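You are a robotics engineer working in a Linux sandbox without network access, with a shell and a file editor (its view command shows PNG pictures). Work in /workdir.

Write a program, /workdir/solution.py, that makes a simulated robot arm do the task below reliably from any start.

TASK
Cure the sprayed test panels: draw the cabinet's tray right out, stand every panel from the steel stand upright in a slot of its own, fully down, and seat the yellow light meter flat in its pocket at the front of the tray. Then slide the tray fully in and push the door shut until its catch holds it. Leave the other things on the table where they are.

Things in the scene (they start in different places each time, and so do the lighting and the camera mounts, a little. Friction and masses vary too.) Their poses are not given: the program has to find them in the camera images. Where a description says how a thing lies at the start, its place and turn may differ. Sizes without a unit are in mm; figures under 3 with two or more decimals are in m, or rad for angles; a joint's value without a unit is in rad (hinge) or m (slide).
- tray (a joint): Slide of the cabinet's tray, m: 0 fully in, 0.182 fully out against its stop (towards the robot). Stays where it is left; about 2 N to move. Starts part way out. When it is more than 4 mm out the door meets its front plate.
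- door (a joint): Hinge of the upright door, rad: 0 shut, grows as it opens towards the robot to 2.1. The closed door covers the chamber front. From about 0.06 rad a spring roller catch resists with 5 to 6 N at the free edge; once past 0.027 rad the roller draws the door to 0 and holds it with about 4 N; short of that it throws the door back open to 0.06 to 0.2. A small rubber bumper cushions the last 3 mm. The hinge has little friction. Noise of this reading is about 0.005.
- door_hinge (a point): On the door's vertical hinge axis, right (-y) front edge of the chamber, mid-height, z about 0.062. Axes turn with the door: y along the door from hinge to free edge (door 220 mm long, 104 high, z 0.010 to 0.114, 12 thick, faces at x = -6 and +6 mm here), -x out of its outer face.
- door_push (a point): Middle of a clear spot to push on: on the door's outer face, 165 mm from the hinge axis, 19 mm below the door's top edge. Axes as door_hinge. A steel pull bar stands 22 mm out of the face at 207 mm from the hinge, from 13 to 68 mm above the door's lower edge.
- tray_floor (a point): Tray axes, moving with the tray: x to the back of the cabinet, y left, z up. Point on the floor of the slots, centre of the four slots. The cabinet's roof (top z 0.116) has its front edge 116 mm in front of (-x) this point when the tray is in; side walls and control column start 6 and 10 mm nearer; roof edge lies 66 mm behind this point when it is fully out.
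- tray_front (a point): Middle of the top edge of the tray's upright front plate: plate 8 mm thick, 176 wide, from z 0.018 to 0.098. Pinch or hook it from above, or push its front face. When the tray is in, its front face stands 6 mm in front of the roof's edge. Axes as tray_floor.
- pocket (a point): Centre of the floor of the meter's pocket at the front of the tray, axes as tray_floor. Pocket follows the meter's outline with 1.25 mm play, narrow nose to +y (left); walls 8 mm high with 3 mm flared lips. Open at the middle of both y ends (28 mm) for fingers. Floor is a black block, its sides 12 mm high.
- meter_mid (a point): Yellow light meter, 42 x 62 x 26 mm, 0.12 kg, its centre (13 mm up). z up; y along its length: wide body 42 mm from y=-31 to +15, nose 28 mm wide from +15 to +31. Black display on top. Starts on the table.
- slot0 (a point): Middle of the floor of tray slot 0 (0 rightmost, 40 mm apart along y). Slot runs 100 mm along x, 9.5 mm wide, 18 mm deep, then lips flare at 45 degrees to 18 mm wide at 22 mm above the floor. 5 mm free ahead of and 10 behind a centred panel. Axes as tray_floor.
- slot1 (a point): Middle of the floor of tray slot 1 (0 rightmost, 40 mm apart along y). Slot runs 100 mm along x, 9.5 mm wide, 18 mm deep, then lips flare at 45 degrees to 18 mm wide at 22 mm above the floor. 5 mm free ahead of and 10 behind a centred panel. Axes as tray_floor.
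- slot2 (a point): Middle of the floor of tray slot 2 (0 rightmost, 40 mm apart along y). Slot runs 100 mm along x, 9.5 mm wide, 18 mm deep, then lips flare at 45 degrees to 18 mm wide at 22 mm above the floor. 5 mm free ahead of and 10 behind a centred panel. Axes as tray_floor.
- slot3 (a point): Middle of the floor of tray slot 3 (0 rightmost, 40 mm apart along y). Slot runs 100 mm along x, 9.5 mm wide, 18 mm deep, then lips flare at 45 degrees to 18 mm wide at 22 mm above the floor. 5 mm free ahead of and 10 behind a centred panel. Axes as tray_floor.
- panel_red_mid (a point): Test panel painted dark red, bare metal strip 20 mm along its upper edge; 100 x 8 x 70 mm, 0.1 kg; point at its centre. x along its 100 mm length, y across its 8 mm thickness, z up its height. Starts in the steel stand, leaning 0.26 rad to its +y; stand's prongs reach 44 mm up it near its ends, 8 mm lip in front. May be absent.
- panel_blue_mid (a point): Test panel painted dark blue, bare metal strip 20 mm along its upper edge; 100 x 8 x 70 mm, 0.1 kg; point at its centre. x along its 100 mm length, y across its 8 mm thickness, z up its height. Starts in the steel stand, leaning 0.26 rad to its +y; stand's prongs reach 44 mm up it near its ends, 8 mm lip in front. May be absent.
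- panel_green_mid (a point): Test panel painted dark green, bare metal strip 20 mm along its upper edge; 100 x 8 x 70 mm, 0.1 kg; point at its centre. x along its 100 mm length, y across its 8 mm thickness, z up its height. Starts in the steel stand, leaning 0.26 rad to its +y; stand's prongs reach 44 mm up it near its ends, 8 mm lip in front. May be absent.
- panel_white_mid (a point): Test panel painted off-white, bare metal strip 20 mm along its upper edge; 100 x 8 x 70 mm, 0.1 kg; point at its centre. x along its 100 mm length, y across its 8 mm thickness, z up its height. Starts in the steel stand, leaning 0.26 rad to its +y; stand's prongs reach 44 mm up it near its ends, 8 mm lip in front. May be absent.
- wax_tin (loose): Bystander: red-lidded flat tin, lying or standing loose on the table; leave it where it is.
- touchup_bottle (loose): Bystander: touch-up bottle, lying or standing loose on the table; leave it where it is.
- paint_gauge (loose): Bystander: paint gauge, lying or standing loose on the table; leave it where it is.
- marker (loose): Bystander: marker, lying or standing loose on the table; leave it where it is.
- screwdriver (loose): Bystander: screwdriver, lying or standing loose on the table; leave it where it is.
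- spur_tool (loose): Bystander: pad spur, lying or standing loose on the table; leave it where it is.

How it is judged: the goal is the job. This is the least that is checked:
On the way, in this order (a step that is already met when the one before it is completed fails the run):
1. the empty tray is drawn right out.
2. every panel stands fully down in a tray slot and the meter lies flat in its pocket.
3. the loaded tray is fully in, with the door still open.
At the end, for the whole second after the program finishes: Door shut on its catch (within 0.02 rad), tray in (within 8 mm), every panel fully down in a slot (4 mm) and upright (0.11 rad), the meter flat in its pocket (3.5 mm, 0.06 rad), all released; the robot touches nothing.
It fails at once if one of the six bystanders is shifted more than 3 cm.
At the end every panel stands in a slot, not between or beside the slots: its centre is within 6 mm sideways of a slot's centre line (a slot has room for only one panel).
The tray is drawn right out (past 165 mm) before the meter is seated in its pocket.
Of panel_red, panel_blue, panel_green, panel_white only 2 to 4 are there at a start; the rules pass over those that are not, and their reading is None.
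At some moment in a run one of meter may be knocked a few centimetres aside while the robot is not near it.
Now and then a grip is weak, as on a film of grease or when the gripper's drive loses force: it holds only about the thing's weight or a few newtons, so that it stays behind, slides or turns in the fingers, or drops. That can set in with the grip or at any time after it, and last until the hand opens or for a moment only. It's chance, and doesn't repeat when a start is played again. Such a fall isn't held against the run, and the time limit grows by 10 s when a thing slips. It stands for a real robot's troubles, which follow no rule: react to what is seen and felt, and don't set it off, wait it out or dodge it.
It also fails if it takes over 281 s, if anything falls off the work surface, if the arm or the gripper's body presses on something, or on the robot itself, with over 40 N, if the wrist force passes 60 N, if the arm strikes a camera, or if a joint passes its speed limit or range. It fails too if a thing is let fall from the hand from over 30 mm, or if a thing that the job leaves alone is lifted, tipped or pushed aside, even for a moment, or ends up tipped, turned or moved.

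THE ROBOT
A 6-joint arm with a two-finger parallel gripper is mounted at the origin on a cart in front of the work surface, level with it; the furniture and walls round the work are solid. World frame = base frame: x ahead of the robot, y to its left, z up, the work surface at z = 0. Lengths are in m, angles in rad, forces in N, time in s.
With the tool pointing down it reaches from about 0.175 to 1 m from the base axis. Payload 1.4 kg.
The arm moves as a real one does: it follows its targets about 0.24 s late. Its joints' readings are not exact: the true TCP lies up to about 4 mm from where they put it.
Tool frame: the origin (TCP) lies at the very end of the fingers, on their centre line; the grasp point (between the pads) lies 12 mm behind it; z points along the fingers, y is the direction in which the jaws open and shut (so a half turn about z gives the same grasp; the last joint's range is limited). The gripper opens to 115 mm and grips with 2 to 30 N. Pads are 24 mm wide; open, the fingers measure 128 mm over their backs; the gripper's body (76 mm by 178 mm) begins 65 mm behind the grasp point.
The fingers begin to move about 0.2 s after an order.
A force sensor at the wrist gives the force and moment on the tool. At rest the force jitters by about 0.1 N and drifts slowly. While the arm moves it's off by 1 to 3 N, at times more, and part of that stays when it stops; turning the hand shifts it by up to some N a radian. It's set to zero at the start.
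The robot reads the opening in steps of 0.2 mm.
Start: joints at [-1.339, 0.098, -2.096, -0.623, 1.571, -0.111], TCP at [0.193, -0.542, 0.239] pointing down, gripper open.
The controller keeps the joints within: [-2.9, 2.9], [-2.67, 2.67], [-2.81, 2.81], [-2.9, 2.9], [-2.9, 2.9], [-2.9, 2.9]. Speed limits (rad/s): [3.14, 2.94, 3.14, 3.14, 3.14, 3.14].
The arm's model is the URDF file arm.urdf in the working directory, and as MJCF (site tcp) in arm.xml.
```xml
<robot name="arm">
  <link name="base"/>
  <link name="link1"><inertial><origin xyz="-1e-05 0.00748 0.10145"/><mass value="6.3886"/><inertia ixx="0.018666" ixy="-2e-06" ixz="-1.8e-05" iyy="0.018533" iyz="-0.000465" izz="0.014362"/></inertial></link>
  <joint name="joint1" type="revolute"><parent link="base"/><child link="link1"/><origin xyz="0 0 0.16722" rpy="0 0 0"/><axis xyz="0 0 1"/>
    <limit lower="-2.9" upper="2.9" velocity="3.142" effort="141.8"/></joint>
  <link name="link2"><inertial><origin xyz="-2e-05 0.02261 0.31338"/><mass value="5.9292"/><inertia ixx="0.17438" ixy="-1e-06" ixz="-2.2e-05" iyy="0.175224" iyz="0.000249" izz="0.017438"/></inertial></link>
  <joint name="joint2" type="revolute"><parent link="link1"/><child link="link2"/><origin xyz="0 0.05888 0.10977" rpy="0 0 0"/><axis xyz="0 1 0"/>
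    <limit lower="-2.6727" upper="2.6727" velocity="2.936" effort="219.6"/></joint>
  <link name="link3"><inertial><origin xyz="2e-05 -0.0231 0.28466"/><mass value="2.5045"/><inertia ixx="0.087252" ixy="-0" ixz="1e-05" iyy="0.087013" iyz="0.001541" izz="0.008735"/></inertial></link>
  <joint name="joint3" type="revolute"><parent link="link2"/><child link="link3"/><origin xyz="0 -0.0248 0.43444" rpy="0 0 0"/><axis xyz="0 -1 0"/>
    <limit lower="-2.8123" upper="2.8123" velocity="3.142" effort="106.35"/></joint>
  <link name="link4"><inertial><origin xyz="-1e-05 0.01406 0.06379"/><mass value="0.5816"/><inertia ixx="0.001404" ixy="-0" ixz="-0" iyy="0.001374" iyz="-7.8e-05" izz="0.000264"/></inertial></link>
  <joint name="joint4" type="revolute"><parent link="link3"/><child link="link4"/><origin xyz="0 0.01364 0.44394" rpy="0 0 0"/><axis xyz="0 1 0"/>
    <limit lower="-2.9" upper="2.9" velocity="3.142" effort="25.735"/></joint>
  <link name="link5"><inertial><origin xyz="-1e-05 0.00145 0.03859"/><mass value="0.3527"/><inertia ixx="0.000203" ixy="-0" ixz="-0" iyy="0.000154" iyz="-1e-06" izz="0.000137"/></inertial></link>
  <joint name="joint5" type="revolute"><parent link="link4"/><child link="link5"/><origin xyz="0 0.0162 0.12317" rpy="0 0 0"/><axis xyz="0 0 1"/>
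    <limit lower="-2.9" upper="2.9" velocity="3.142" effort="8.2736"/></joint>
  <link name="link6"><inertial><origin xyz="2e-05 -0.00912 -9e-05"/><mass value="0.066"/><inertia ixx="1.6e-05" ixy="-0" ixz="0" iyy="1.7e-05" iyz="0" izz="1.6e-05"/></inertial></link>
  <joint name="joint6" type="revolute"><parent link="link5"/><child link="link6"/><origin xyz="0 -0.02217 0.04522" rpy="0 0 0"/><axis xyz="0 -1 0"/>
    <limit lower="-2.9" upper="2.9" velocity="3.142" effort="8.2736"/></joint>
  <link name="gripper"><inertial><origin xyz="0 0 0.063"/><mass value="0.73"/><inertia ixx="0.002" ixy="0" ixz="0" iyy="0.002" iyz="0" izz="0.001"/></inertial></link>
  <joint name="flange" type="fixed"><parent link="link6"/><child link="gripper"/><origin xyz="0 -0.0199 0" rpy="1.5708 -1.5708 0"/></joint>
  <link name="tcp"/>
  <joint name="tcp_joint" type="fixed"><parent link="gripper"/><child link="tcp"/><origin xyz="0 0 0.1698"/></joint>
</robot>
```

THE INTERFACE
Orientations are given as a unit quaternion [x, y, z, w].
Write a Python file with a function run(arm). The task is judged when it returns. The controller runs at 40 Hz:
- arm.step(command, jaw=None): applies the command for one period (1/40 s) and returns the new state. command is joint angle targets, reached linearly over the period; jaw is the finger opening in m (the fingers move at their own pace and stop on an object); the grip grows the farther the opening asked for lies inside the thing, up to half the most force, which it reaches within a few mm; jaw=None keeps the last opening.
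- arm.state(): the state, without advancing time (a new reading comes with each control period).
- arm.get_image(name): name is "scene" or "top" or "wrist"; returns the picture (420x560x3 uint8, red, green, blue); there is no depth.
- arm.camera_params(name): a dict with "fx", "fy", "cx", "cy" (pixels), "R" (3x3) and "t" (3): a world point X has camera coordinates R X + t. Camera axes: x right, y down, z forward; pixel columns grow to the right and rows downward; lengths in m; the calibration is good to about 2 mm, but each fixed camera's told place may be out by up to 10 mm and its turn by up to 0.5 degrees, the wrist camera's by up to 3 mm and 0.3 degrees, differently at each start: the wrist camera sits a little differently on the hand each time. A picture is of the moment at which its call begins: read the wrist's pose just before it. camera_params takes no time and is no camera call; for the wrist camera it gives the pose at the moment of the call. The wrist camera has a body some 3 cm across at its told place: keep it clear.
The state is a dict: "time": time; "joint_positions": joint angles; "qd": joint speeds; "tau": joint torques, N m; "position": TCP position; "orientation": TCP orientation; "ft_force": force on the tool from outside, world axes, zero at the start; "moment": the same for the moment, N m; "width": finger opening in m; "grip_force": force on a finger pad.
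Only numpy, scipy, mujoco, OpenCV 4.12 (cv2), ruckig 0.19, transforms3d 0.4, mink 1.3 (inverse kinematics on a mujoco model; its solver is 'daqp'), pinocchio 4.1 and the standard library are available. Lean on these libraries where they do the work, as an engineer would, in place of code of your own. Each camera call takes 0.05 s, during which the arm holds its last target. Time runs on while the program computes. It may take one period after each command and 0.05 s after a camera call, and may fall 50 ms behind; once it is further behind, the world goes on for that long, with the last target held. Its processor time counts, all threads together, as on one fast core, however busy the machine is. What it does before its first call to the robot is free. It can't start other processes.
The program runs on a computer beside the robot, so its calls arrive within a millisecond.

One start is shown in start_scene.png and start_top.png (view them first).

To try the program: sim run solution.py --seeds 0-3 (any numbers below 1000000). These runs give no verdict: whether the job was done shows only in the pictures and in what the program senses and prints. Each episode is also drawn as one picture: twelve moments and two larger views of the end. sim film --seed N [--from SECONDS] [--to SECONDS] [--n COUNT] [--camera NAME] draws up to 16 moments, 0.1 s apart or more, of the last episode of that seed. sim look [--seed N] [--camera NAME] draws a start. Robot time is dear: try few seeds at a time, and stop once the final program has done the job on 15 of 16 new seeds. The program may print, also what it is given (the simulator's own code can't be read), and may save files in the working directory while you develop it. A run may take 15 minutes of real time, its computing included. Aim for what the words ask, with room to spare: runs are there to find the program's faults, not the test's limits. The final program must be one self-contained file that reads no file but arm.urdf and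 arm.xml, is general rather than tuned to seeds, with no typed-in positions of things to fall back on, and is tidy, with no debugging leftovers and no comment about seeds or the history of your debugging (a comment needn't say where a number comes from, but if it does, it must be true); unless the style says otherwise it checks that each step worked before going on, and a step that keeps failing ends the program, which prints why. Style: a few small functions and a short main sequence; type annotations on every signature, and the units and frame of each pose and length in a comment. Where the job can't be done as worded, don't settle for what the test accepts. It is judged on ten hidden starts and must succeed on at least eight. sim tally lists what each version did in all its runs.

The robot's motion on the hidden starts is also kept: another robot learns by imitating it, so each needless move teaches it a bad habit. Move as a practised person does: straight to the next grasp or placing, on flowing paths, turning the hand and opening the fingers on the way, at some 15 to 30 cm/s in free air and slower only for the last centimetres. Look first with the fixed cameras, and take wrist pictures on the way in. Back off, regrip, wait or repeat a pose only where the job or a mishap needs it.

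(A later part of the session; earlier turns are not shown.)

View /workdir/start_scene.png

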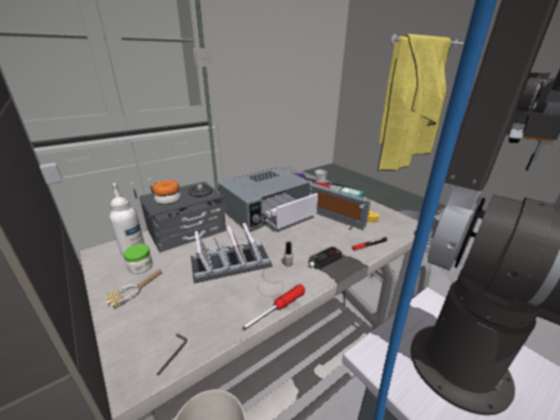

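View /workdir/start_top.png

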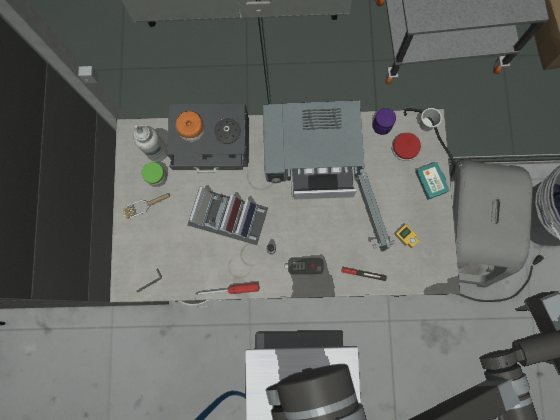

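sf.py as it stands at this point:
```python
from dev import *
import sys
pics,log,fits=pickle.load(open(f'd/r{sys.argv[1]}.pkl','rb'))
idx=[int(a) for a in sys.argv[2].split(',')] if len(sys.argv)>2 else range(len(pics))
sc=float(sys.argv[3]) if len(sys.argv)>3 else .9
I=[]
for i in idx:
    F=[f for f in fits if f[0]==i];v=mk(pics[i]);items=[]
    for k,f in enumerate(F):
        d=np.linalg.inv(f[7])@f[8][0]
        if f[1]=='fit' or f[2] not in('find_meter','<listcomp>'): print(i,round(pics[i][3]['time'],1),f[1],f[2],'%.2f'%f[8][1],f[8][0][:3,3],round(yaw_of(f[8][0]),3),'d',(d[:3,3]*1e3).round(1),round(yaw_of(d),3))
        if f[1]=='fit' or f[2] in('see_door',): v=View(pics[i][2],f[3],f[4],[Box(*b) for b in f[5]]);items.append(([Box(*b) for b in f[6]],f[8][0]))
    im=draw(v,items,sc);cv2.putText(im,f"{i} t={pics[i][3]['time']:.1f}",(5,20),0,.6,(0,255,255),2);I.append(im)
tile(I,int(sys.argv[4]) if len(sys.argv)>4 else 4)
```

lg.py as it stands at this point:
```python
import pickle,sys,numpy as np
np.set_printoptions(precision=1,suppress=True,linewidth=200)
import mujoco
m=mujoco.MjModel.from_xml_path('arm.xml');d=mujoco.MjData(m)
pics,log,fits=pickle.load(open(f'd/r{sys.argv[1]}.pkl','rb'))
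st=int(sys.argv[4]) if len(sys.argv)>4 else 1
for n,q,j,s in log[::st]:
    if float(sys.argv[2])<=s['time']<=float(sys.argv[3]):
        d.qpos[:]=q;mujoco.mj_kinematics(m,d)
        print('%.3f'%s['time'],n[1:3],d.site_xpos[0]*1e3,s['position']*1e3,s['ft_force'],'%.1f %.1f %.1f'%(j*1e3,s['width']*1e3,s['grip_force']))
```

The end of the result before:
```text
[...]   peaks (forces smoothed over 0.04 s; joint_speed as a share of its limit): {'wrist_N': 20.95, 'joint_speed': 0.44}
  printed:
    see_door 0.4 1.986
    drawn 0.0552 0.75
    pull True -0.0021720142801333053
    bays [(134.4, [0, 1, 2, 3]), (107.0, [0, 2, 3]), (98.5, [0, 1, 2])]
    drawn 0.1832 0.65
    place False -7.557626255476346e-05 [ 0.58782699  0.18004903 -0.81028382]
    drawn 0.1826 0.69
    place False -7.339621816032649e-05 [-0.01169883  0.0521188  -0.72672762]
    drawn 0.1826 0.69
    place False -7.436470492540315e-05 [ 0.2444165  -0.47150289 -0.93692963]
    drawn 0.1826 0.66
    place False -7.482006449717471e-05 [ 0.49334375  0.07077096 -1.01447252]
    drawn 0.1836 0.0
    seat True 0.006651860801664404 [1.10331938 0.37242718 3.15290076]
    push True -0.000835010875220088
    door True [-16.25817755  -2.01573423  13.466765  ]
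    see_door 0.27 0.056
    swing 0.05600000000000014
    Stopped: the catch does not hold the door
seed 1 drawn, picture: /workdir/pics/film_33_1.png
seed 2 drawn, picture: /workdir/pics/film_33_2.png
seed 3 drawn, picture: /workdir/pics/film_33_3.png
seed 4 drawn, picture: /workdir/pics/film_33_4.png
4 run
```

```bash
cd /workdir; cat > gr.py <<'E'
import pickle,sys,numpy as np
for a in sys.argv[1:]:
  pics,log,fits=pickle.load(open(f'd/r{a}.pkl','rb'));last=None;print('seed',a,[round(p[3]['time'],1) for p in pics])
  for n,q,j,s in log:
    k=(j==0,round(s['grip_force']/2),round(s['width']*1e3))
    if j==0 and k!=last and (s['grip_force']>0 or last[1]>0): print('  %.2f'%s['time'],n[1:3],(s['position']*1e3).round(),s['ft_force'].round(1),'%.1f %.1f'%(s['width']*1e3,s['grip_force']))
    last=k
E
python gr.py 2 4; python sf.py 2 5,6,8,9,11,14 >/dev/null; cp m.png m1.png; python sf.py 4 17,18,19,20,21,22,23 >/dev/null; cp m.png m2.png;  python sf.py 3 17 >/dev/null; python -c "
import cv2,numpy as np
a,b,c=[cv2.imread(f) for f in('m1.png','m2.png','m.png')];b[378:,-504:]=c[:,:504];cv2.imwrite('m.png',np.vstack([a,b]))"
```

View /workdir/m.png

View /workdir/pics/film_33_2.png

```text
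seed 2 [0.0, 0.1, 2.9, 7.9, 8.6, 12.0, 14.1, 16.1, 19.7, 21.3, 23.4, 27.0, 29.1, 29.2, 30.9]
  9.66 ['grip', 'take_panel'] [533. 206.  73.] [-1.6  0.5  3.1] 7.9 15.0
  17.23 ['grip', 'take_panel'] [502. 291.  73.] [-1.  -0.7  2.5] 7.9 15.0
  18.03 ['move', 'place_panel'] [497. 305. 140.] [-0.5 -0.6  0. ] 7.9 15.0
  18.06 ['move', 'place_panel'] [497. 305. 145.] [-0.   0.4 -0.2] 7.9 9.5
  18.08 ['move', 'place_panel'] [497. 305. 149.] [-0.4  1.1 -0.3] 8.1 8.2
  18.28 ['move', 'place_panel'] [504. 281. 169.] [ 0.3  0.9 -0.3] 7.9 15.0
  19.08 ['move', 'place_panel'] [551.  79. 176.] [-0.3 -0.5 -2. ] 7.9 15.0
  19.11 ['move', 'place_panel'] [553.  73. 177.] [ 1.  -0.5 -0.2] 7.9 15.0
  19.13 ['move', 'place_panel'] [555.  66. 177.] [ 0.7 -0.8 -1. ] 7.9 15.0
  19.16 ['move', 'place_panel'] [556.  60. 177.] [-0.4  0.5 -0.1] 7.9 15.0
  19.21 ['move', 'place_panel'] [560.  47. 178.] [-0.3 -0.  -0.3] 7.9 15.0
  19.23 ['move', 'place_panel'] [561.  40. 178.] [-0.1 -0.8 -0.6] 7.9 15.0
  19.26 ['move', 'place_panel'] [563.  34. 178.] [-0.6 -0.8 -0.6] 7.9 15.0
  19.28 ['move', 'place_panel'] [565.  27. 178.] [ 0.4 -0.6 -0.7] 7.9 15.0
  19.31 ['move', 'place_panel'] [566.  21. 178.] [ 0.3 -0.6 -0.9] 7.9 15.0
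  19.36 ['move', 'place_panel'] [569.   9. 178.] [-0.1  0.  -1.6] 7.9 15.0
  19.38 ['move', 'place_panel'] [571.   3. 178.] [ 0.5 -0.  -2. ] 7.9 15.0
  19.78 ['move', 'place_panel'] [581. -40. 147.] [-0.  -0.6 -0.6] 7.9 15.0
  19.81 ['move', 'place_panel'] [581. -40. 143.] [ 0.2 -0.1 -1.1] 7.9 15.0
  19.91 ['move', 'place_panel'] [580. -41. 132.] [-0.8  0.2 -1.7] 7.9 15.0
  19.93 ['move', 'place_panel'] [580. -41. 130.] [-0.   0.  -1.5] 7.9 15.0
  19.96 ['move', 'place_panel'] [580. -41. 129.] [-0.   0.5 -1.6] 7.9 15.0
  20.01 ['move', 'place_panel'] [581. -42. 126.] [-0.3 -0.7 -0.8] 7.9 15.0
  20.06 ['move', 'place_panel'] [582. -42. 124.] [-0.2  0.  -0.4] 7.9 15.0
  20.08 ['move', 'place_panel'] [582. -42. 122.] [-0.3 -0.2 -0.5] 7.9 15.0
  20.11 ['move', 'place_panel'] [582. -42. 121.] [ 0.   0.1 -0.5] 7.9 15.0
  20.13 ['move', 'place_panel'] [582. -42. 119.] [ 0.2 -0.  -0.6] 7.9 15.0
  20.18 ['move', 'place_panel'] [582. -42. 115.] [ 0.2  0.5 -0.7] 7.9 15.0
  20.28 ['move', 'place_panel'] [581. -42. 107.] [-0.  -0.  -1.3] 7.9 15.0
  20.33 ['move', 'place_panel'] [581. -42. 104.] [ 0.1 -0.5 -0.9] 7.9 15.0
  20.38 ['move', 'place_panel'] [581. -42. 101.] [ 0.1 -0.  -1. ] 7.9 15.0
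  20.41 ['move', 'place_panel'] [581. -43. 100.] [-0.  -0.1 -0.9] 7.9 15.0
  20.43 ['move', 'place_panel'] [582. -43.  99.] [-0.1  0.  -0.7] 7.9 15.0
  20.46 ['move', 'place_panel'] [582. -43.  98.] [ 0.   0.4 -0.4] 7.9 15.0
  20.48 ['move', 'place_panel'] [582. -43.  96.] [ 0.1  0.6 -0.6] 7.9 15.0
  20.51 ['move', 'place_panel'] [582. -43.  95.] [-0.5  0.1 -1. ] 7.9 15.0
  20.53 ['move', 'place_panel'] [582. -43.  94.] [ 0.2 -0.  -1.3] 7.9 15.0
  20.61 ['move', 'place_panel'] [582. -43.  89.] [ 0.1  0.7 -0.7] 7.9 15.0
  20.63 ['move', 'place_panel'] [582. -43.  88.] [-0.   0.8 -0.7] 7.9 15.0
  20.66 ['feel', 'place_panel'] [582. -43.  86.] [ 0.2  0.5 -0.4] 7.9 15.0
  20.68 ['feel', 'place_panel'] [582. -43.  85.] [ 0.4  0.6 -1. ] 7.9 15.0
  20.71 ['feel', 'place_panel'] [582. -43.  83.] [ 0.6  0.5 -1.1] 7.9 15.0
  20.73 ['feel', 'place_panel'] [581. -43.  82.] [-0.1  0.2 -0.9] 7.9 15.0
  20.76 ['feel', 'place_panel'] [581. -43.  81.] [ 0.1  0.5 -0.6] 7.9 15.0
  20.78 ['feel', 'place_panel'] [581. -43.  80.] [ 0.1  0.3 -1.1] 7.9 15.0
  20.83 ['feel', 'place_panel'] [581. -43.  78.] [-0.4  0.  -0.9] 7.9 15.0
  24.48 ['grip', 'take_panel'] [489. 334.  72.] [-1.2 -2.6  4.1] 7.9 15.0
  32.51 ['grip', 'take_meter'] [ 427. -335.   10.] [ 0.6  2.7 -0. ] 64.8 0.7
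  32.53 ['grip', 'take_meter'] [ 427. -335.   10.] [-2.9  2.3  6. ] 61.9 15.0
  32.58 ['move', 'take_meter'] [ 428. -335.   10.] [-3.6  3.1  7.8] 61.9 15.0
  32.71 ['move', 'take_meter'] [ 428. -335.   10.] [-1.1  1.   2.2] 61.9 15.0
  32.73 ['move', 'take_meter'] [ 428. -335.   10.] [-0.1 -0.1 -0.2] 62.0 8.4
  32.76 ['move', 'take_meter'] [ 428. -335.   10.] [-0.4  0.2  0.8] 62.0 6.8
  33.03 ['move', 'take_meter'] [ 427. -334.   29.] [-0.5 -0.8  0.1] 56.5 0.0
seed 4 [0.0, 0.1, 2.8, 7.6, 8.3, 11.8, 13.9, 15.9, 19.5, 21.6, 23.6, 27.1, 29.2, 31.2, 34.7, 36.8, 36.9, 38.5, 45.2, 48.1, 49.9, 58.7]
  9.34 ['grip', 'take_panel'] [500. 193.  73.] [-3.9 -4.4  8.7] 8.1 15.1
  9.59 ['move', 'take_panel'] [500. 193.  73.] [-2.4 -2.7  6.4] 8.1 15.0
  17.04 ['grip', 'take_panel'] [515. 235.  72.] [-3.8 -4.3  8.7] 8.1 15.0
  17.07 ['grip', 'take_panel'] [515. 235.  72.] [-5.  -2.9 10.9] 8.1 15.0
  24.67 ['grip', 'take_panel'] [536. 275.  73.] [-4.2 -4.2  7.5] 8.1 15.1
  24.92 ['move', 'take_panel'] [536. 275.  73.] [-3.3 -2.6  6.9] 8.1 15.0
  32.29 ['grip', 'take_panel'] [552. 317.  72.] [-5.8 -7.   9.3] 8.1 15.1
  32.32 ['grip', 'take_panel'] [552. 317.  72.] [-5.7 -4.5 12.3] 8.1 15.0
  32.34 ['move', 'take_panel'] [552. 317.  72.] [-7.3 -4.6 14.3] 8.1 15.0
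  32.52 ['move', 'take_panel'] [552. 317.  72.] [-6.8 -4.5 11.7] 8.1 15.0
  40.17 ['grip', 'take_meter'] [ 519. -340.   11.] [-1.2  1.3  3.9] 41.9 15.0
  40.19 ['grip', 'take_meter'] [ 519. -340.   11.] [-3.4  2.8  6.8] 41.9 15.0
  46.52 ['grip', 'take_meter'] [695. -68. 127.] [-1.1 -0.1  3.3] 62.0 15.0
  46.54 ['grip', 'take_meter'] [695. -68. 127.] [-2.   0.1  3.6] 62.0 15.0
Traceback (most recent call last):
  File "/workdir/sf.py", line 8, in <module>
    F=[f for f in fits if f[0]==i];v=mk(pics[i]);items=[]
                                        ~~~~^^^
IndexError: list index out of range
```

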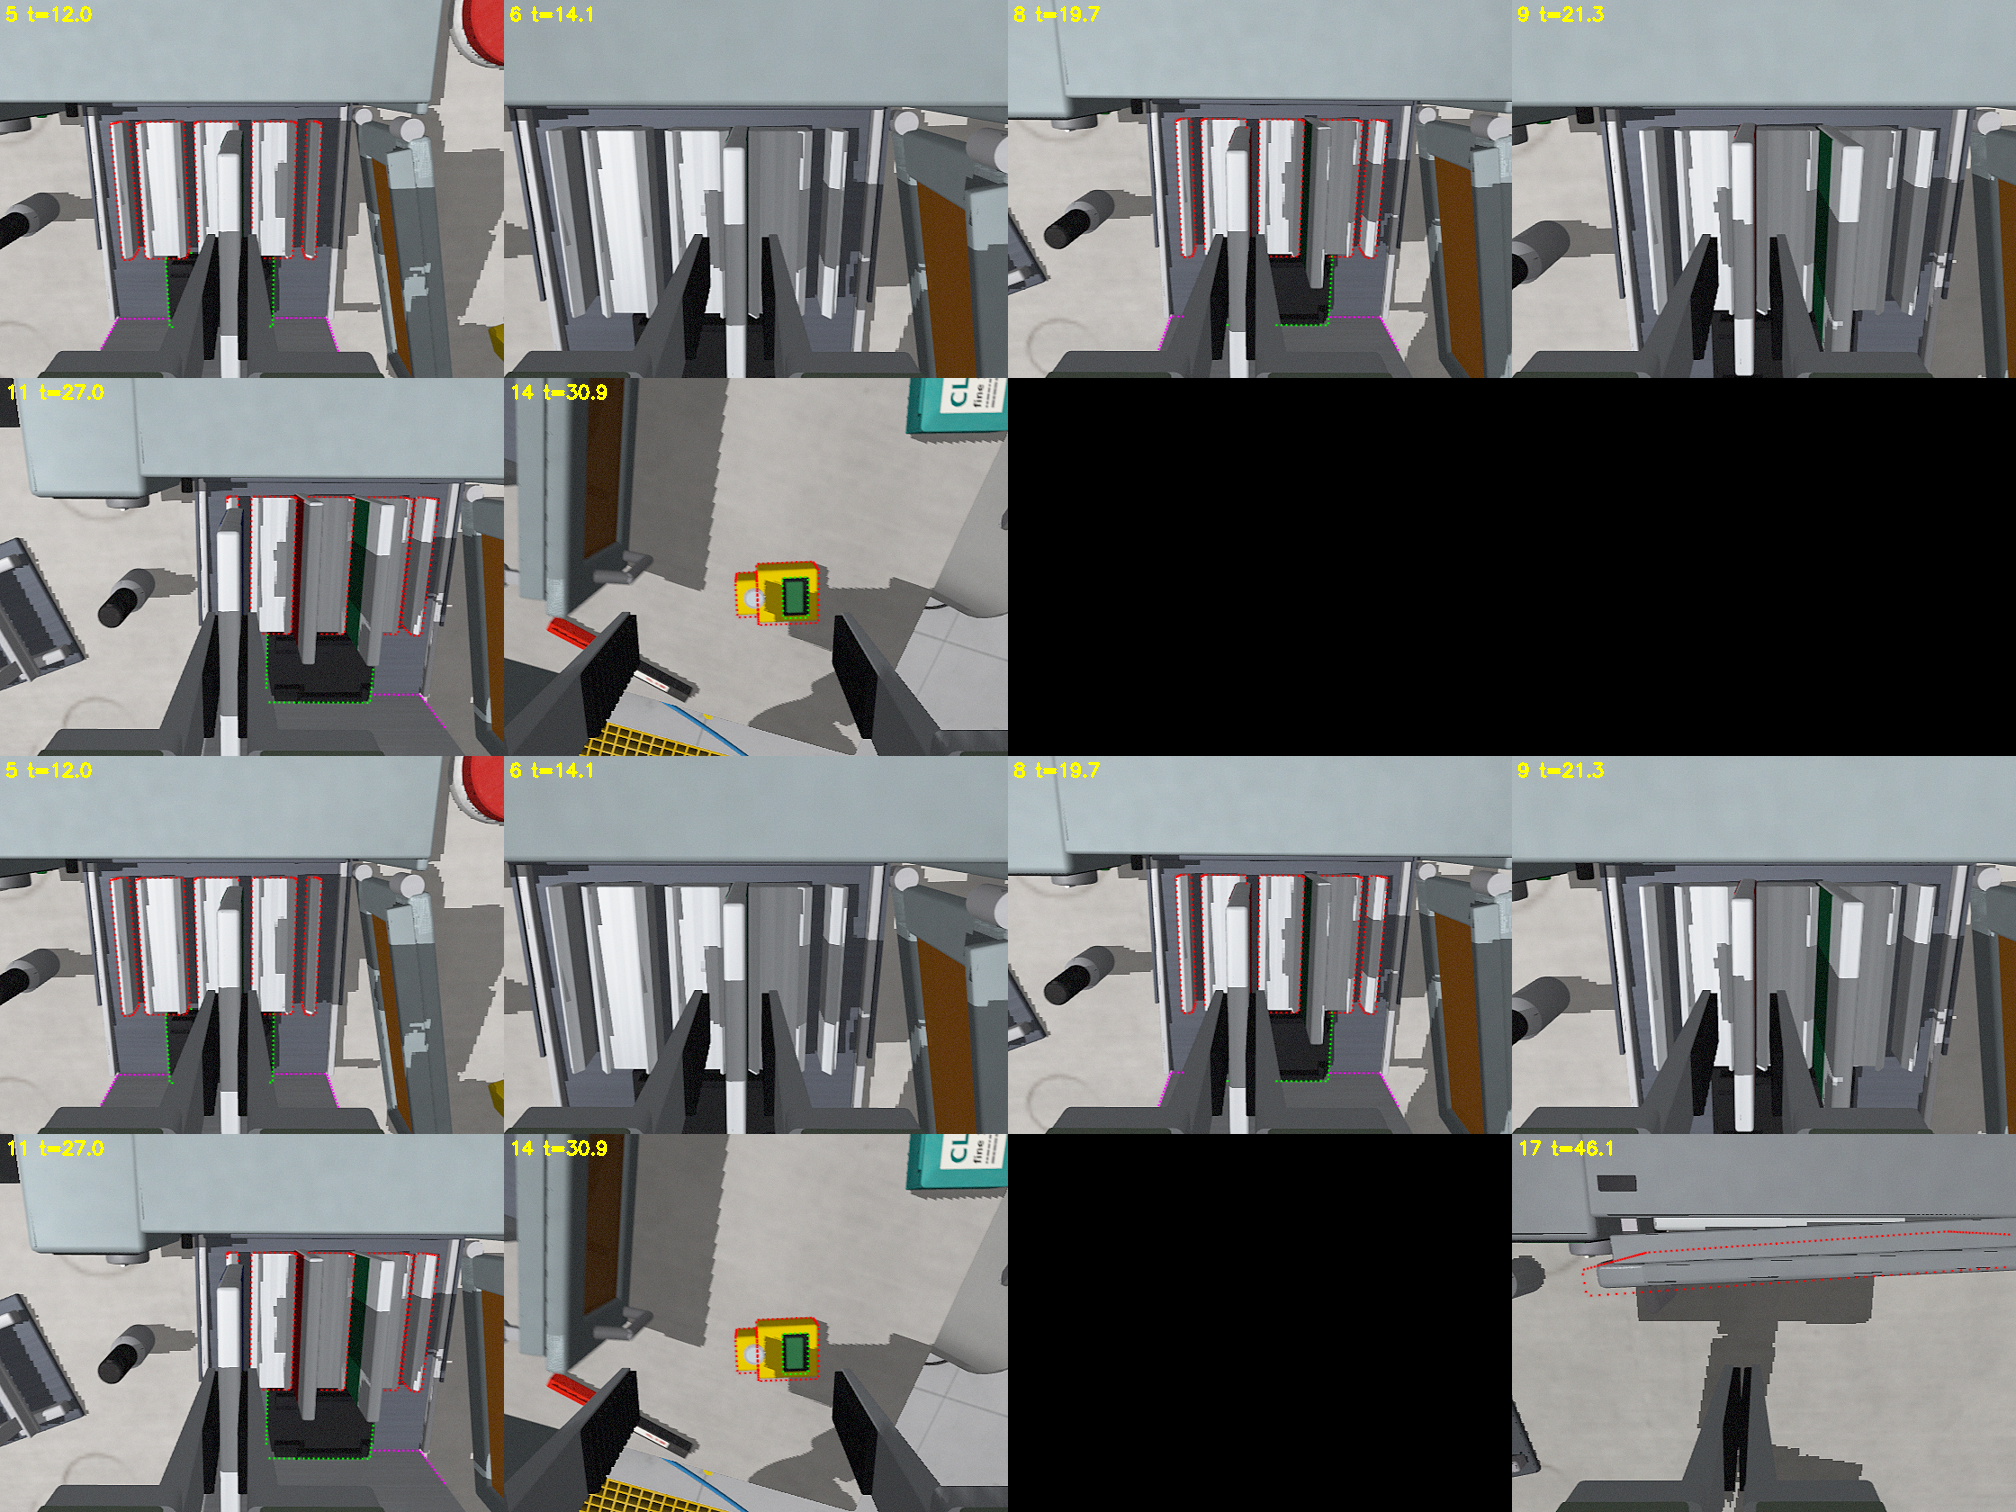

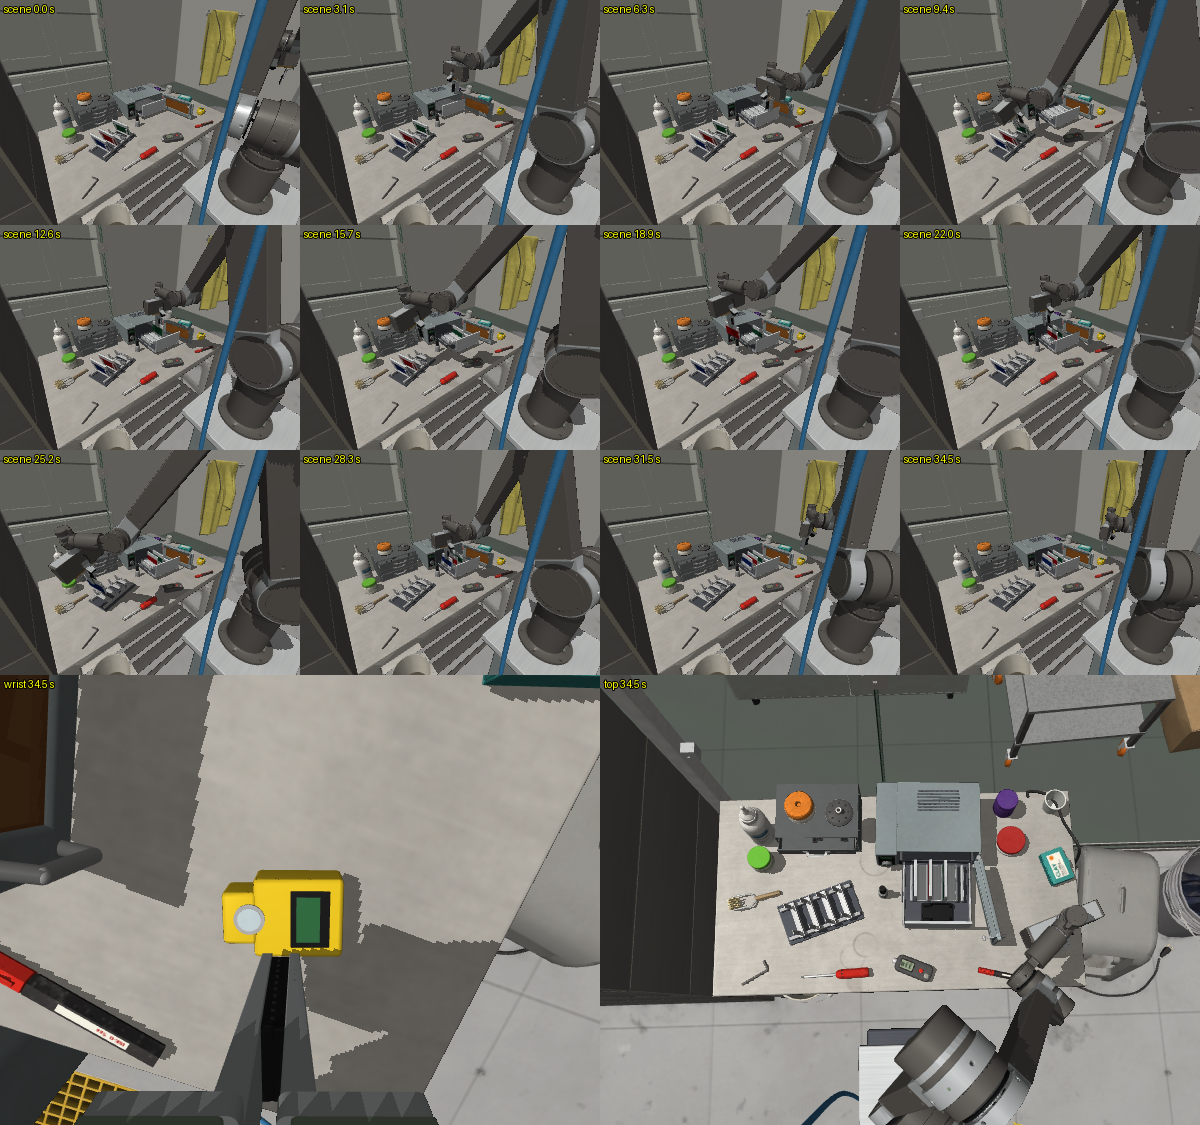

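```bash
cd /workdir; python lg.py 3 42.2 45.9 2; echo;  python lg.py 1 46.8 47.8 1; python sf.py 4 16,17,18,19,20,21 1.15 3
```

View /workdir/m.png

```text
42.200 ['move', 'shut_door'] [ 517.  -266.3  140. ] [ 545.7 -216.9  139.3] [ 0.   0.3 -0.6] 2.0 2.0 0.0
42.250 ['move', 'shut_door'] [ 512.1 -274.8  140. ] [ 539.2 -228.1  139.3] [-0.3  0.7 -0.1] 2.0 2.0 0.0
42.300 ['move', 'shut_door'] [ 508.5 -281.2  140. ] [ 532.9 -239.1  139.3] [-0.4 -0.2  0.1] 2.0 2.0 0.0
42.350 ['move', 'shut_door'] [ 506.2 -285.1  139.9] [ 526.9 -249.4  139.3] [-1.2 -0.1  0.1] 2.0 2.0 0.0
42.400 ['move', 'shut_door'] [ 505.1 -287.1  139. ] [ 521.4 -258.7  139.3] [-0.8  0.6  0.1] 2.0 2.0 0.0
42.450 ['move', 'shut_door'] [ 504.7 -287.8  136.6] [ 516.8 -266.6  139.3] [ 0.4 -0.8 -1. ] 2.0 2.0 0.0
42.500 ['move', 'shut_door'] [ 504.6 -287.9  131.9] [ 513.2 -272.9  139.2] [-0.6 -1.1  0. ] 2.0 2.0 0.0
42.550 ['move', 'shut_door'] [ 504.6 -287.9  125.1] [ 510.7 -277.7  139.2] [-0.6 -1.   0.6] 2.0 2.0 0.0
42.600 ['move', 'shut_door'] [ 504.6 -287.9  116.8] [ 509.3 -281.2  138.3] [-1.  -0.4  0.5] 2.0 2.0 0.0
42.650 ['move', 'shut_door'] [ 504.6 -287.9  108.5] [ 508.4 -283.6  136. ] [-0.6  0.1  1.2] 2.0 2.0 0.0
42.700 ['move', 'shut_door'] [ 504.6 -287.9  101.6] [ 507.8 -285.1  131.7] [-0.5 -0.7  0.9] 2.0 2.0 0.0
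42.750 ['move', 'shut_door'] [ 504.5 -287.7   97. ] [ 507.1 -285.9  125.6] [-0.3 -0.1  0.3] 2.0 2.0 0.0
42.800 ['move', 'shut_door'] [ 504.  -286.6   94.5] [ 506.3 -286.2  118.4] [ 0.9 -0.6 -0. ] 2.0 2.0 0.0
42.850 ['move', 'shut_door'] [ 502.7 -284.2   93.7] [ 505.4 -286.1  111.1] [-0.1 -0.5 -0.9] 2.0 2.0 0.0
42.900 ['move', 'shut_door'] [ 501.  -280.9   93.6] [ 504.5 -285.7  104.8] [ 0.2  0.3 -0.2] 2.0 2.0 0.0
42.950 ['move', 'shut_door'] [ 499.2 -277.4   93.6] [ 503.6 -285.   100.1] [ 0.1  0.8 -0.9] 2.0 2.0 0.0
43.000 ['move', 'shut_door'] [ 497.4 -273.9   93.6] [ 502.5 -284.1   97.1] [-0.3 -0.3 -1. ] 2.0 2.0 0.0
43.050 ['move', 'shut_door'] [ 495.6 -270.4   93.6] [ 501.4 -282.6   95.5] [-0.6 -0.3 -0.6] 2.0 2.0 0.0
43.100 ['move', 'shut_door'] [ 493.8 -266.9   93.6] [ 500.2 -280.4   94.7] [ 0.1  0.  -0.7] 2.0 2.0 0.0
43.150 ['move', 'shut_door'] [ 492.1 -263.6   93.6] [ 498.8 -277.6   94.2] [0.2 0.1 0. ] 2.0 2.0 0.0
43.200 ['move', 'shut_door'] [ 490.7 -260.8   93.6] [ 497.3 -274.6   94. ] [ 0.2 -0.1  0.5] 2.0 2.0 0.0
43.250 ['move', 'shut_door'] [ 489.5 -258.1   93.6] [ 495.9 -271.6   94.2] [ 0.5 -0.8  0.1] 2.0 2.0 0.1
43.300 ['move', 'shut_door'] [ 488.2 -254.4   93.6] [ 494.5 -268.5   94.3] [ 0.5 -0.2  0.1] 2.0 2.0 0.2
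43.350 ['move', 'shut_door'] [ 486.1 -248.6   93.6] [ 493.2 -265.5   94.4] [-0.1 -0.4 -0.9] 2.0 2.0 0.2
43.400 ['move', 'shut_door'] [ 483.8 -240.6   93.6] [ 491.9 -262.3   94.5] [-0.3 -1.2 -0.1] 2.0 2.0 0.2
43.450 ['move', 'shut_door'] [ 481.7 -231.3   93.6] [ 490.5 -258.5   94.4] [ 0.1 -1.4  0.3] 2.0 2.0 0.2
43.500 ['move', 'shut_door'] [ 479.9 -221.6   93.6] [ 489.  -253.7   94.3] [ 0.4 -1.4  0. ] 2.0 2.0 0.3
43.550 ['move', 'shut_door'] [ 478.8 -211.7   93.6] [ 487.1 -247.6   94.2] [ 0.5 -1.  -0.5] 2.0 2.0 0.3
43.600 ['move', 'shut_door'] [ 478.1 -201.7   93.6] [ 485.1 -240.3   93.9] [ 1.7 -1.   0. ] 2.0 2.0 0.3
43.650 ['move', 'shut_door'] [ 478.1 -191.8   93.6] [ 483.3 -232.1   93.7] [ 1.1 -1.7  0.4] 2.0 2.0 0.3
43.700 ['move', 'shut_door'] [ 478.6 -181.9   93.6] [ 481.7 -223.3   93.6] [-0.4 -1.6  0.2] 2.0 2.0 0.3
43.750 ['move', 'shut_door'] [ 479.8 -172.    93.6] [ 480.7 -214.2   93.7] [ 0.5 -1.5  0.7] 2.0 2.0 0.4
43.800 ['move', 'shut_door'] [ 481.5 -162.2   93.6] [ 480.2 -204.8   93.8] [-0.2 -1.1 -0.6] 2.0 2.0 0.3
43.850 ['move', 'shut_door'] [ 483.8 -152.5   93.6] [ 480.2 -195.3   93.8] [ 0.4 -1.3 -0.1] 2.0 2.0 0.3
43.900 ['move', 'shut_door'] [ 486.6 -143.    93.6] [ 480.7 -185.8   93.9] [-0.4 -0.9 -0.8] 2.0 2.0 0.3
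43.950 ['move', 'shut_door'] [ 490.1 -133.7   93.6] [ 481.6 -176.2   93.9] [-0.5 -1.9 -0.7] 2.0 2.0 0.3
44.000 ['move', 'shut_door'] [ 494.2 -124.6   93.6] [ 483.  -166.6   93.9] [-0.2 -1.7  0.1] 2.0 2.0 0.3
44.050 ['move', 'shut_door'] [ 498.7 -115.8   93.6] [ 485.  -157.1   93.9] [-0.2 -0.8 -0.6] 2.0 2.0 0.3
44.100 ['move', 'shut_door'] [ 503.8 -107.2   93.6] [ 487.5 -147.8   93.8] [-0.2 -0.6 -0.4] 2.0 2.0 0.3
44.150 ['move', 'shut_door'] [509.4 -99.   93.6] [ 490.4 -138.5   93.9] [ 0.  -0.6 -0.2] 2.0 2.0 0.3
44.200 ['move', 'shut_door'] [515.4 -91.1  93.6] [ 494.  -129.5   94.2] [-1.  -0.4 -0.8] 2.0 2.0 0.3
44.250 ['move', 'shut_door'] [522.  -83.6  93.6] [ 498.1 -120.7   94.5] [-0.6 -1.   0.1] 2.0 2.0 0.3
44.300 ['move', 'shut_door'] [529.  -76.6  93.6] [ 502.8 -112.2   94.6] [-0.5 -0.9 -0.2] 2.0 2.0 0.3
44.350 ['move', 'shut_door'] [536.4 -69.9  93.6] [ 508.  -104.    94.7] [ 0.3 -0.2 -0.5] 2.0 2.0 0.3
44.400 ['move', 'shut_door'] [544.2 -63.8  93.6] [513.8 -96.2  94.7] [ 0.3 -0.4  0.1] 2.0 2.0 0.3
44.450 ['move', 'shut_door'] [552.3 -58.   93.6] [519.9 -88.7  94.7] [-0.7 -1.1  0.4] 2.0 2.0 0.3
44.500 ['move', 'shut_door'] [560.8 -52.8  93.6] [526.5 -81.5  94.6] [-0.3  0.4 -0.3] 2.0 2.0 0.3
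44.550 ['move', 'shut_door'] [569.6 -48.2  93.6] [533.5 -74.8  94.6] [-1.1 -0.4  0. ] 2.0 2.0 0.3
44.600 ['move', 'shut_door'] [578.6 -44.1  93.6] [541.  -68.4  94.6] [-0.5 -0.8  0.3] 2.0 2.0 0.3
44.650 ['move', 'shut_door'] [587.5 -40.6  93.6] [548.7 -62.6  94.6] [-0.  -1.2  0.2] 2.0 2.0 0.3
44.700 ['move', 'shut_door'] [595.3 -38.   93.6] [556.9 -57.2  94.6] [-0.4 -1.2 -0.6] 2.0 2.0 0.3
44.750 ['move', 'shut_door'] [601.3 -36.4  93.6] [565.2 -52.3  94.6] [-0.8 -1.   0.5] 2.0 2.0 0.3
44.800 ['move', 'shut_door'] [605.  -35.4  93.6] [573.6 -48.   94.6] [ 0.3 -0.5 -0. ] 2.0 2.0 0.2
44.850 ['feel', 'shut_door'] [606.6 -35.   93.6] [581.4 -44.4  94.6] [-0.  -0.7 -0.2] 2.0 2.0 0.2
44.900 ['feel', 'shut_door'] [607.4 -34.8  93.6] [588.3 -41.5  94.6] [-0.1 -0.2 -0.1] 2.0 2.0 0.2
44.950 ['feel', 'shut_door'] [608.5 -34.7  93.6] [593.8 -39.3  94.5] [ 0.1 -0.6 -0.2] 2.0 2.0 0.1
45.000 ['feel', 'shut_door'] [610.  -34.4  93.6] [597.9 -37.7  94.3] [-0.3  0.2 -0. ] 2.0 2.0 0.1
45.050 ['feel', 'shut_door'] [611.4 -34.2  93.6] [600.9 -36.6  94. ] [-0.1  0.3 -0.2] 2.0 2.0 0.1
45.100 ['feel', 'shut_door'] [612.9 -33.9  93.6] [603.2 -35.9  93.8] [-0.4 -0.6 -0.4] 2.0 2.0 0.1
45.150 ['feel', 'shut_door'] [614.4 -33.7  93.6] [605.2 -35.4  93.6] [-0.1 -0.4 -0.8] 2.0 2.0 0.1
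45.200 ['feel', 'shut_door'] [615.8 -33.5  93.6] [607.2 -35.1  93.6] [-0.1 -0.5 -0.1] 2.0 2.0 0.1
45.250 ['feel', 'shut_door'] [617.3 -33.2  93.6] [609.1 -34.8  93.7] [ 0.1 -0.3 -0.2] 2.0 2.0 0.1
45.300 ['feel', 'shut_door'] [618.8 -33.   93.6] [610.8 -34.5  93.7] [-5.3 -0.7  2. ] 2.0 2.0 3.1
45.350 ['move', 'shut_door'] [615.4 -33.7  93.5] [611.7 -34.4  93.3] [-23.7   0.1  20.3] 2.0 2.0 12.1
45.400 ['move', 'shut_door'] [611.1 -34.6  93.8] [612.6 -34.3  93.2] [-16.5  -1.4  13.2] 2.0 2.0 8.5
45.450 ['move', 'shut_door'] [610.3 -35.   95.1] [613.2 -34.3  93.3] [-9.9 -0.5  6.8] 2.0 2.0 5.0
45.500 ['move', 'shut_door'] [608.6 -35.9  98.1] [613.2 -34.2  93.4] [-3.3 -1.1  2.3] 2.0 2.0 1.6
45.550 ['move', 'shut_door'] [605.7 -37.5 103. ] [612.9 -33.9  93.5] [ 0.1 -0.  -0.3] 2.0 2.0 0.0
45.600 ['move', 'shut_door'] [601.9 -39.6 109.6] [612.  -34.1  94.3] [-0.2  0.2 -0.2] 2.0 2.0 0.0
45.650 ['move', 'shut_door'] [597.5 -42.1 117.1] [610.2 -34.7  95.9] [ 0.  -0.1  0. ] 2.0 2.0 0.0
45.700 ['move', 'shut_door'] [593.  -44.6 124.9] [607.5 -35.8  98.8] [ 0.2 -0.2 -0.3] 2.0 2.0 0.0
45.750 ['move', 'shut_door'] [588.6 -47.  132.5] [604.5 -37.4 103.3] [ 0.  -0.5 -0.1] 2.0 2.0 0.0
45.800 ['move', 'shut_door'] [584.7 -49.1 139. ] [601.2 -39.3 109.2] [ 0.9 -0.  -0.1] 2.0 2.0 0.0
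45.850 ['move', 'shut_door'] [581.9 -50.7 143.9] [597.9 -41.4 115.9] [ 0.1 -0.3  0.3] 2.0 2.0 0.0
45.900 ['move', 'shut_door'] [580.2 -51.7 146.9] [594.5 -43.5 122.9] [-0.6 -0.5  0.4] 2.0 2.0 0.0

46.817 ['move', 'shut_door'] [603.8 -32.6  93.6] [567.1 -51.4  94.6] [ 0.1 -0.1 -0.4] 2.0 2.0 0.3
46.842 ['move', 'shut_door'] [606.4 -31.8  93.6] [571.2 -48.9  94.6] [ 0.2  0.3 -0.1] 2.0 2.0 0.3
46.867 ['move', 'shut_door'] [608.5 -31.2  93.6] [575.3 -46.6  94.6] [0.1 0.7 0.5] 2.0 2.0 0.2
46.892 ['move', 'shut_door'] [610.  -30.7  93.6] [579.3 -44.4  94.6] [-0.6  0.5 -0.1] 2.0 2.0 0.2
46.917 ['move', 'shut_door'] [611.  -30.4  93.6] [583.2 -42.4  94.6] [-0.2  0.4  0.4] 2.0 2.0 0.2
46.942 ['feel', 'shut_door'] [611.6 -30.2  93.6] [587.  -40.5  94.6] [-0.8  1.4  0.5] 2.0 2.0 0.2
46.967 ['feel', 'shut_door'] [612.  -30.1  93.6] [590.5 -38.9  94.6] [-1.1  0.5  1. ] 2.0 2.0 0.2
46.992 ['feel', 'shut_door'] [612.4 -30.   93.6] [593.7 -37.4  94.6] [-0.1  0.6  0.8] 2.0 2.0 0.2
47.017 ['feel', 'shut_door'] [612.9 -29.9  93.6] [596.6 -36.1  94.6] [-0.1  0.8  0.5] 2.0 2.0 0.1
47.042 ['feel', 'shut_door'] [613.5 -29.8  93.6] [599.1 -35.   94.5] [0.  1.  0.5] 2.0 2.0 0.1
47.067 ['feel', 'shut_door'] [614.2 -29.7  93.6] [601.3 -34.   94.4] [0.3 1.  0.3] 2.0 2.0 0.1
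47.092 ['feel', 'shut_door'] [614.9 -29.5  93.6] [603.2 -33.3  94.3] [0.6 0.7 0.3] 2.0 2.0 0.1
47.117 ['feel', 'shut_door'] [615.7 -29.4  93.6] [604.7 -32.6  94.1] [0.6 0.9 0.2] 2.0 2.0 0.1
47.142 ['feel', 'shut_door'] [616.4 -29.2  93.6] [606.1 -32.1  94. ] [ 0.2  0.8 -0.2] 2.0 2.0 0.1
47.167 ['feel', 'shut_door'] [617.1 -29.1  93.6] [607.2 -31.7  93.8] [-0.   0.4 -0.1] 2.0 2.0 0.1
47.192 ['feel', 'shut_door'] [617.9 -28.9  93.6] [608.3 -31.3  93.7] [-0.2  0.3  0. ] 2.0 2.0 0.1
47.217 ['feel', 'shut_door'] [618.6 -28.8  93.6] [609.3 -31.   93.7] [-0.6  0.4  0.7] 2.0 2.0 0.1
47.242 ['feel', 'shut_door'] [619.3 -28.6  93.6] [610.3 -30.7  93.6] [-0.1  0.4  0.6] 2.0 2.0 0.1
47.267 ['feel', 'shut_door'] [620.  -28.5  93.6] [611.3 -30.5  93.6] [-0.3  0.3  0.3] 2.0 2.0 0.1
47.292 ['feel', 'shut_door'] [620.8 -28.3  93.6] [612.2 -30.3  93.6] [-0.3  0.   0.7] 2.0 2.0 0.1
47.317 ['feel', 'shut_door'] [621.5 -28.2  93.6] [613.2 -30.1  93.7] [-0.4  0.5  0.4] 2.0 2.0 0.1
47.342 ['feel', 'shut_door'] [622.2 -28.   93.6] [614.1 -29.9  93.7] [-0.1  0.   0.6] 2.0 2.0 0.1
47.367 ['feel', 'shut_door'] [623.  -27.9  93.6] [615.  -29.7  93.7] [-0.1  0.1  0.5] 2.0 2.0 0.1
47.392 ['feel', 'shut_door'] [623.7 -27.7  93.6] [615.8 -29.6  93.7] [-5.6 -0.9  2.6] 2.0 2.0 3.2
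47.417 ['feel', 'shut_door'] [624.4 -27.6  93.6] [616.3 -29.5  93.4] [-15.1  -0.6  11.7] 2.0 2.0 7.8
47.442 ['feel', 'shut_door'] [625.1 -27.4  93.6] [616.7 -29.4  93.2] [-17.6  -1.1  14.4] 2.0 2.0 8.9
47.467 ['move', 'shut_door'] [620.9 -28.4  93.4] [617.2 -29.3  93.1] [-15.1  -1.4  12.7] 2.0 2.0 7.7
47.492 ['move', 'shut_door'] [616.6 -29.5  93.4] [617.9 -29.3  93.2] [-12.4  -1.8   9.7] 2.0 2.0 6.5
47.517 ['move', 'shut_door'] [616.5 -29.6  93.6] [618.5 -29.2  93.2] [-10.2  -1.4   7.5] 2.0 2.0 5.5
47.542 ['move', 'shut_door'] [616.2 -29.7  94.1] [619.  -29.1  93.2] [-8.4 -0.8  6.2] 2.0 2.0 4.7
47.567 ['move', 'shut_door'] [615.7 -30.   94.9] [619.2 -29.1  93.3] [-6.1 -0.6  4.5] 2.0 2.0 3.4
47.592 ['move', 'shut_door'] [615.  -30.4  96.2] [619.3 -29.1  93.3] [-2.9 -0.9  2.5] 2.0 2.0 1.6
47.617 ['move', 'shut_door'] [614.  -31.   97.9] [619.2 -29.   93.3] [-0.2 -0.4  0.6] 2.0 2.0 0.4
47.642 ['move', 'shut_door'] [612.7 -31.8 100.1] [619.1 -28.9  93.3] [0.3 0.4 0.1] 2.0 2.0 0.0
47.667 ['move', 'shut_door'] [611.2 -32.7 102.8] [618.8 -28.8  93.5] [0.4 0.3 0.3] 2.0 2.0 0.0
47.692 ['move', 'shut_door'] [609.4 -33.8 105.9] [618.3 -28.9  93.7] [0.3 0.5 0. ] 2.0 2.0 0.0
47.717 ['move', 'shut_door'] [607.4 -35.  109.4] [617.6 -29.   94.2] [0.6 1.  0.1] 2.0 2.0 0.0
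47.742 ['move', 'shut_door'] [605.3 -36.3 113.1] [616.7 -29.3  94.8] [0.3 1.3 0.1] 2.0 2.0 0.0
47.767 ['move', 'shut_door'] [603.  -37.6 117. ] [615.6 -29.6  95.7] [0.5 1.4 0.1] 2.0 2.0 0.0
47.792 ['move', 'shut_door'] [600.8 -39.  120.9] [614.3 -30.2  97. ] [ 0.5  1.4 -0.1] 2.0 2.0 0.0
16 36.9 fit find_meter 0.60 [ 0.5133 -0.3378 -0.0017] 0.799 d [ 0.2 -1.2  0. ] -0.029
17 38.5 fit find_meter 0.58 [ 0.515  -0.3364 -0.0017] 0.859 d [ 0.2 -0.3  0. ] 0.014
18 45.2 fit find_meter 0.52 [ 0.6942 -0.0682  0.1143] 0.042 d [0.3 0.6 0. ] 0.006
19 48.1 search see_tray 0.82 [ 0.5786 -0.0736 -0.0017] 0.044 d [0. 0. 0.] 0.004
19 48.1 fit see_tray 0.73 [ 0.5777 -0.0738 -0.0015] 0.042 d [-1.  -0.2  0.2] -0.002
19 48.1 search see_tray 0.00 [ 0.5783 -0.0738 -0.0015] 0.042 d [0. 0. 0.] 0.0
21 58.7 search see_door 0.27 [ 0.6358 -0.1777 -0.0015] 0.098 d [-2. -2.  0.] -0.044
```

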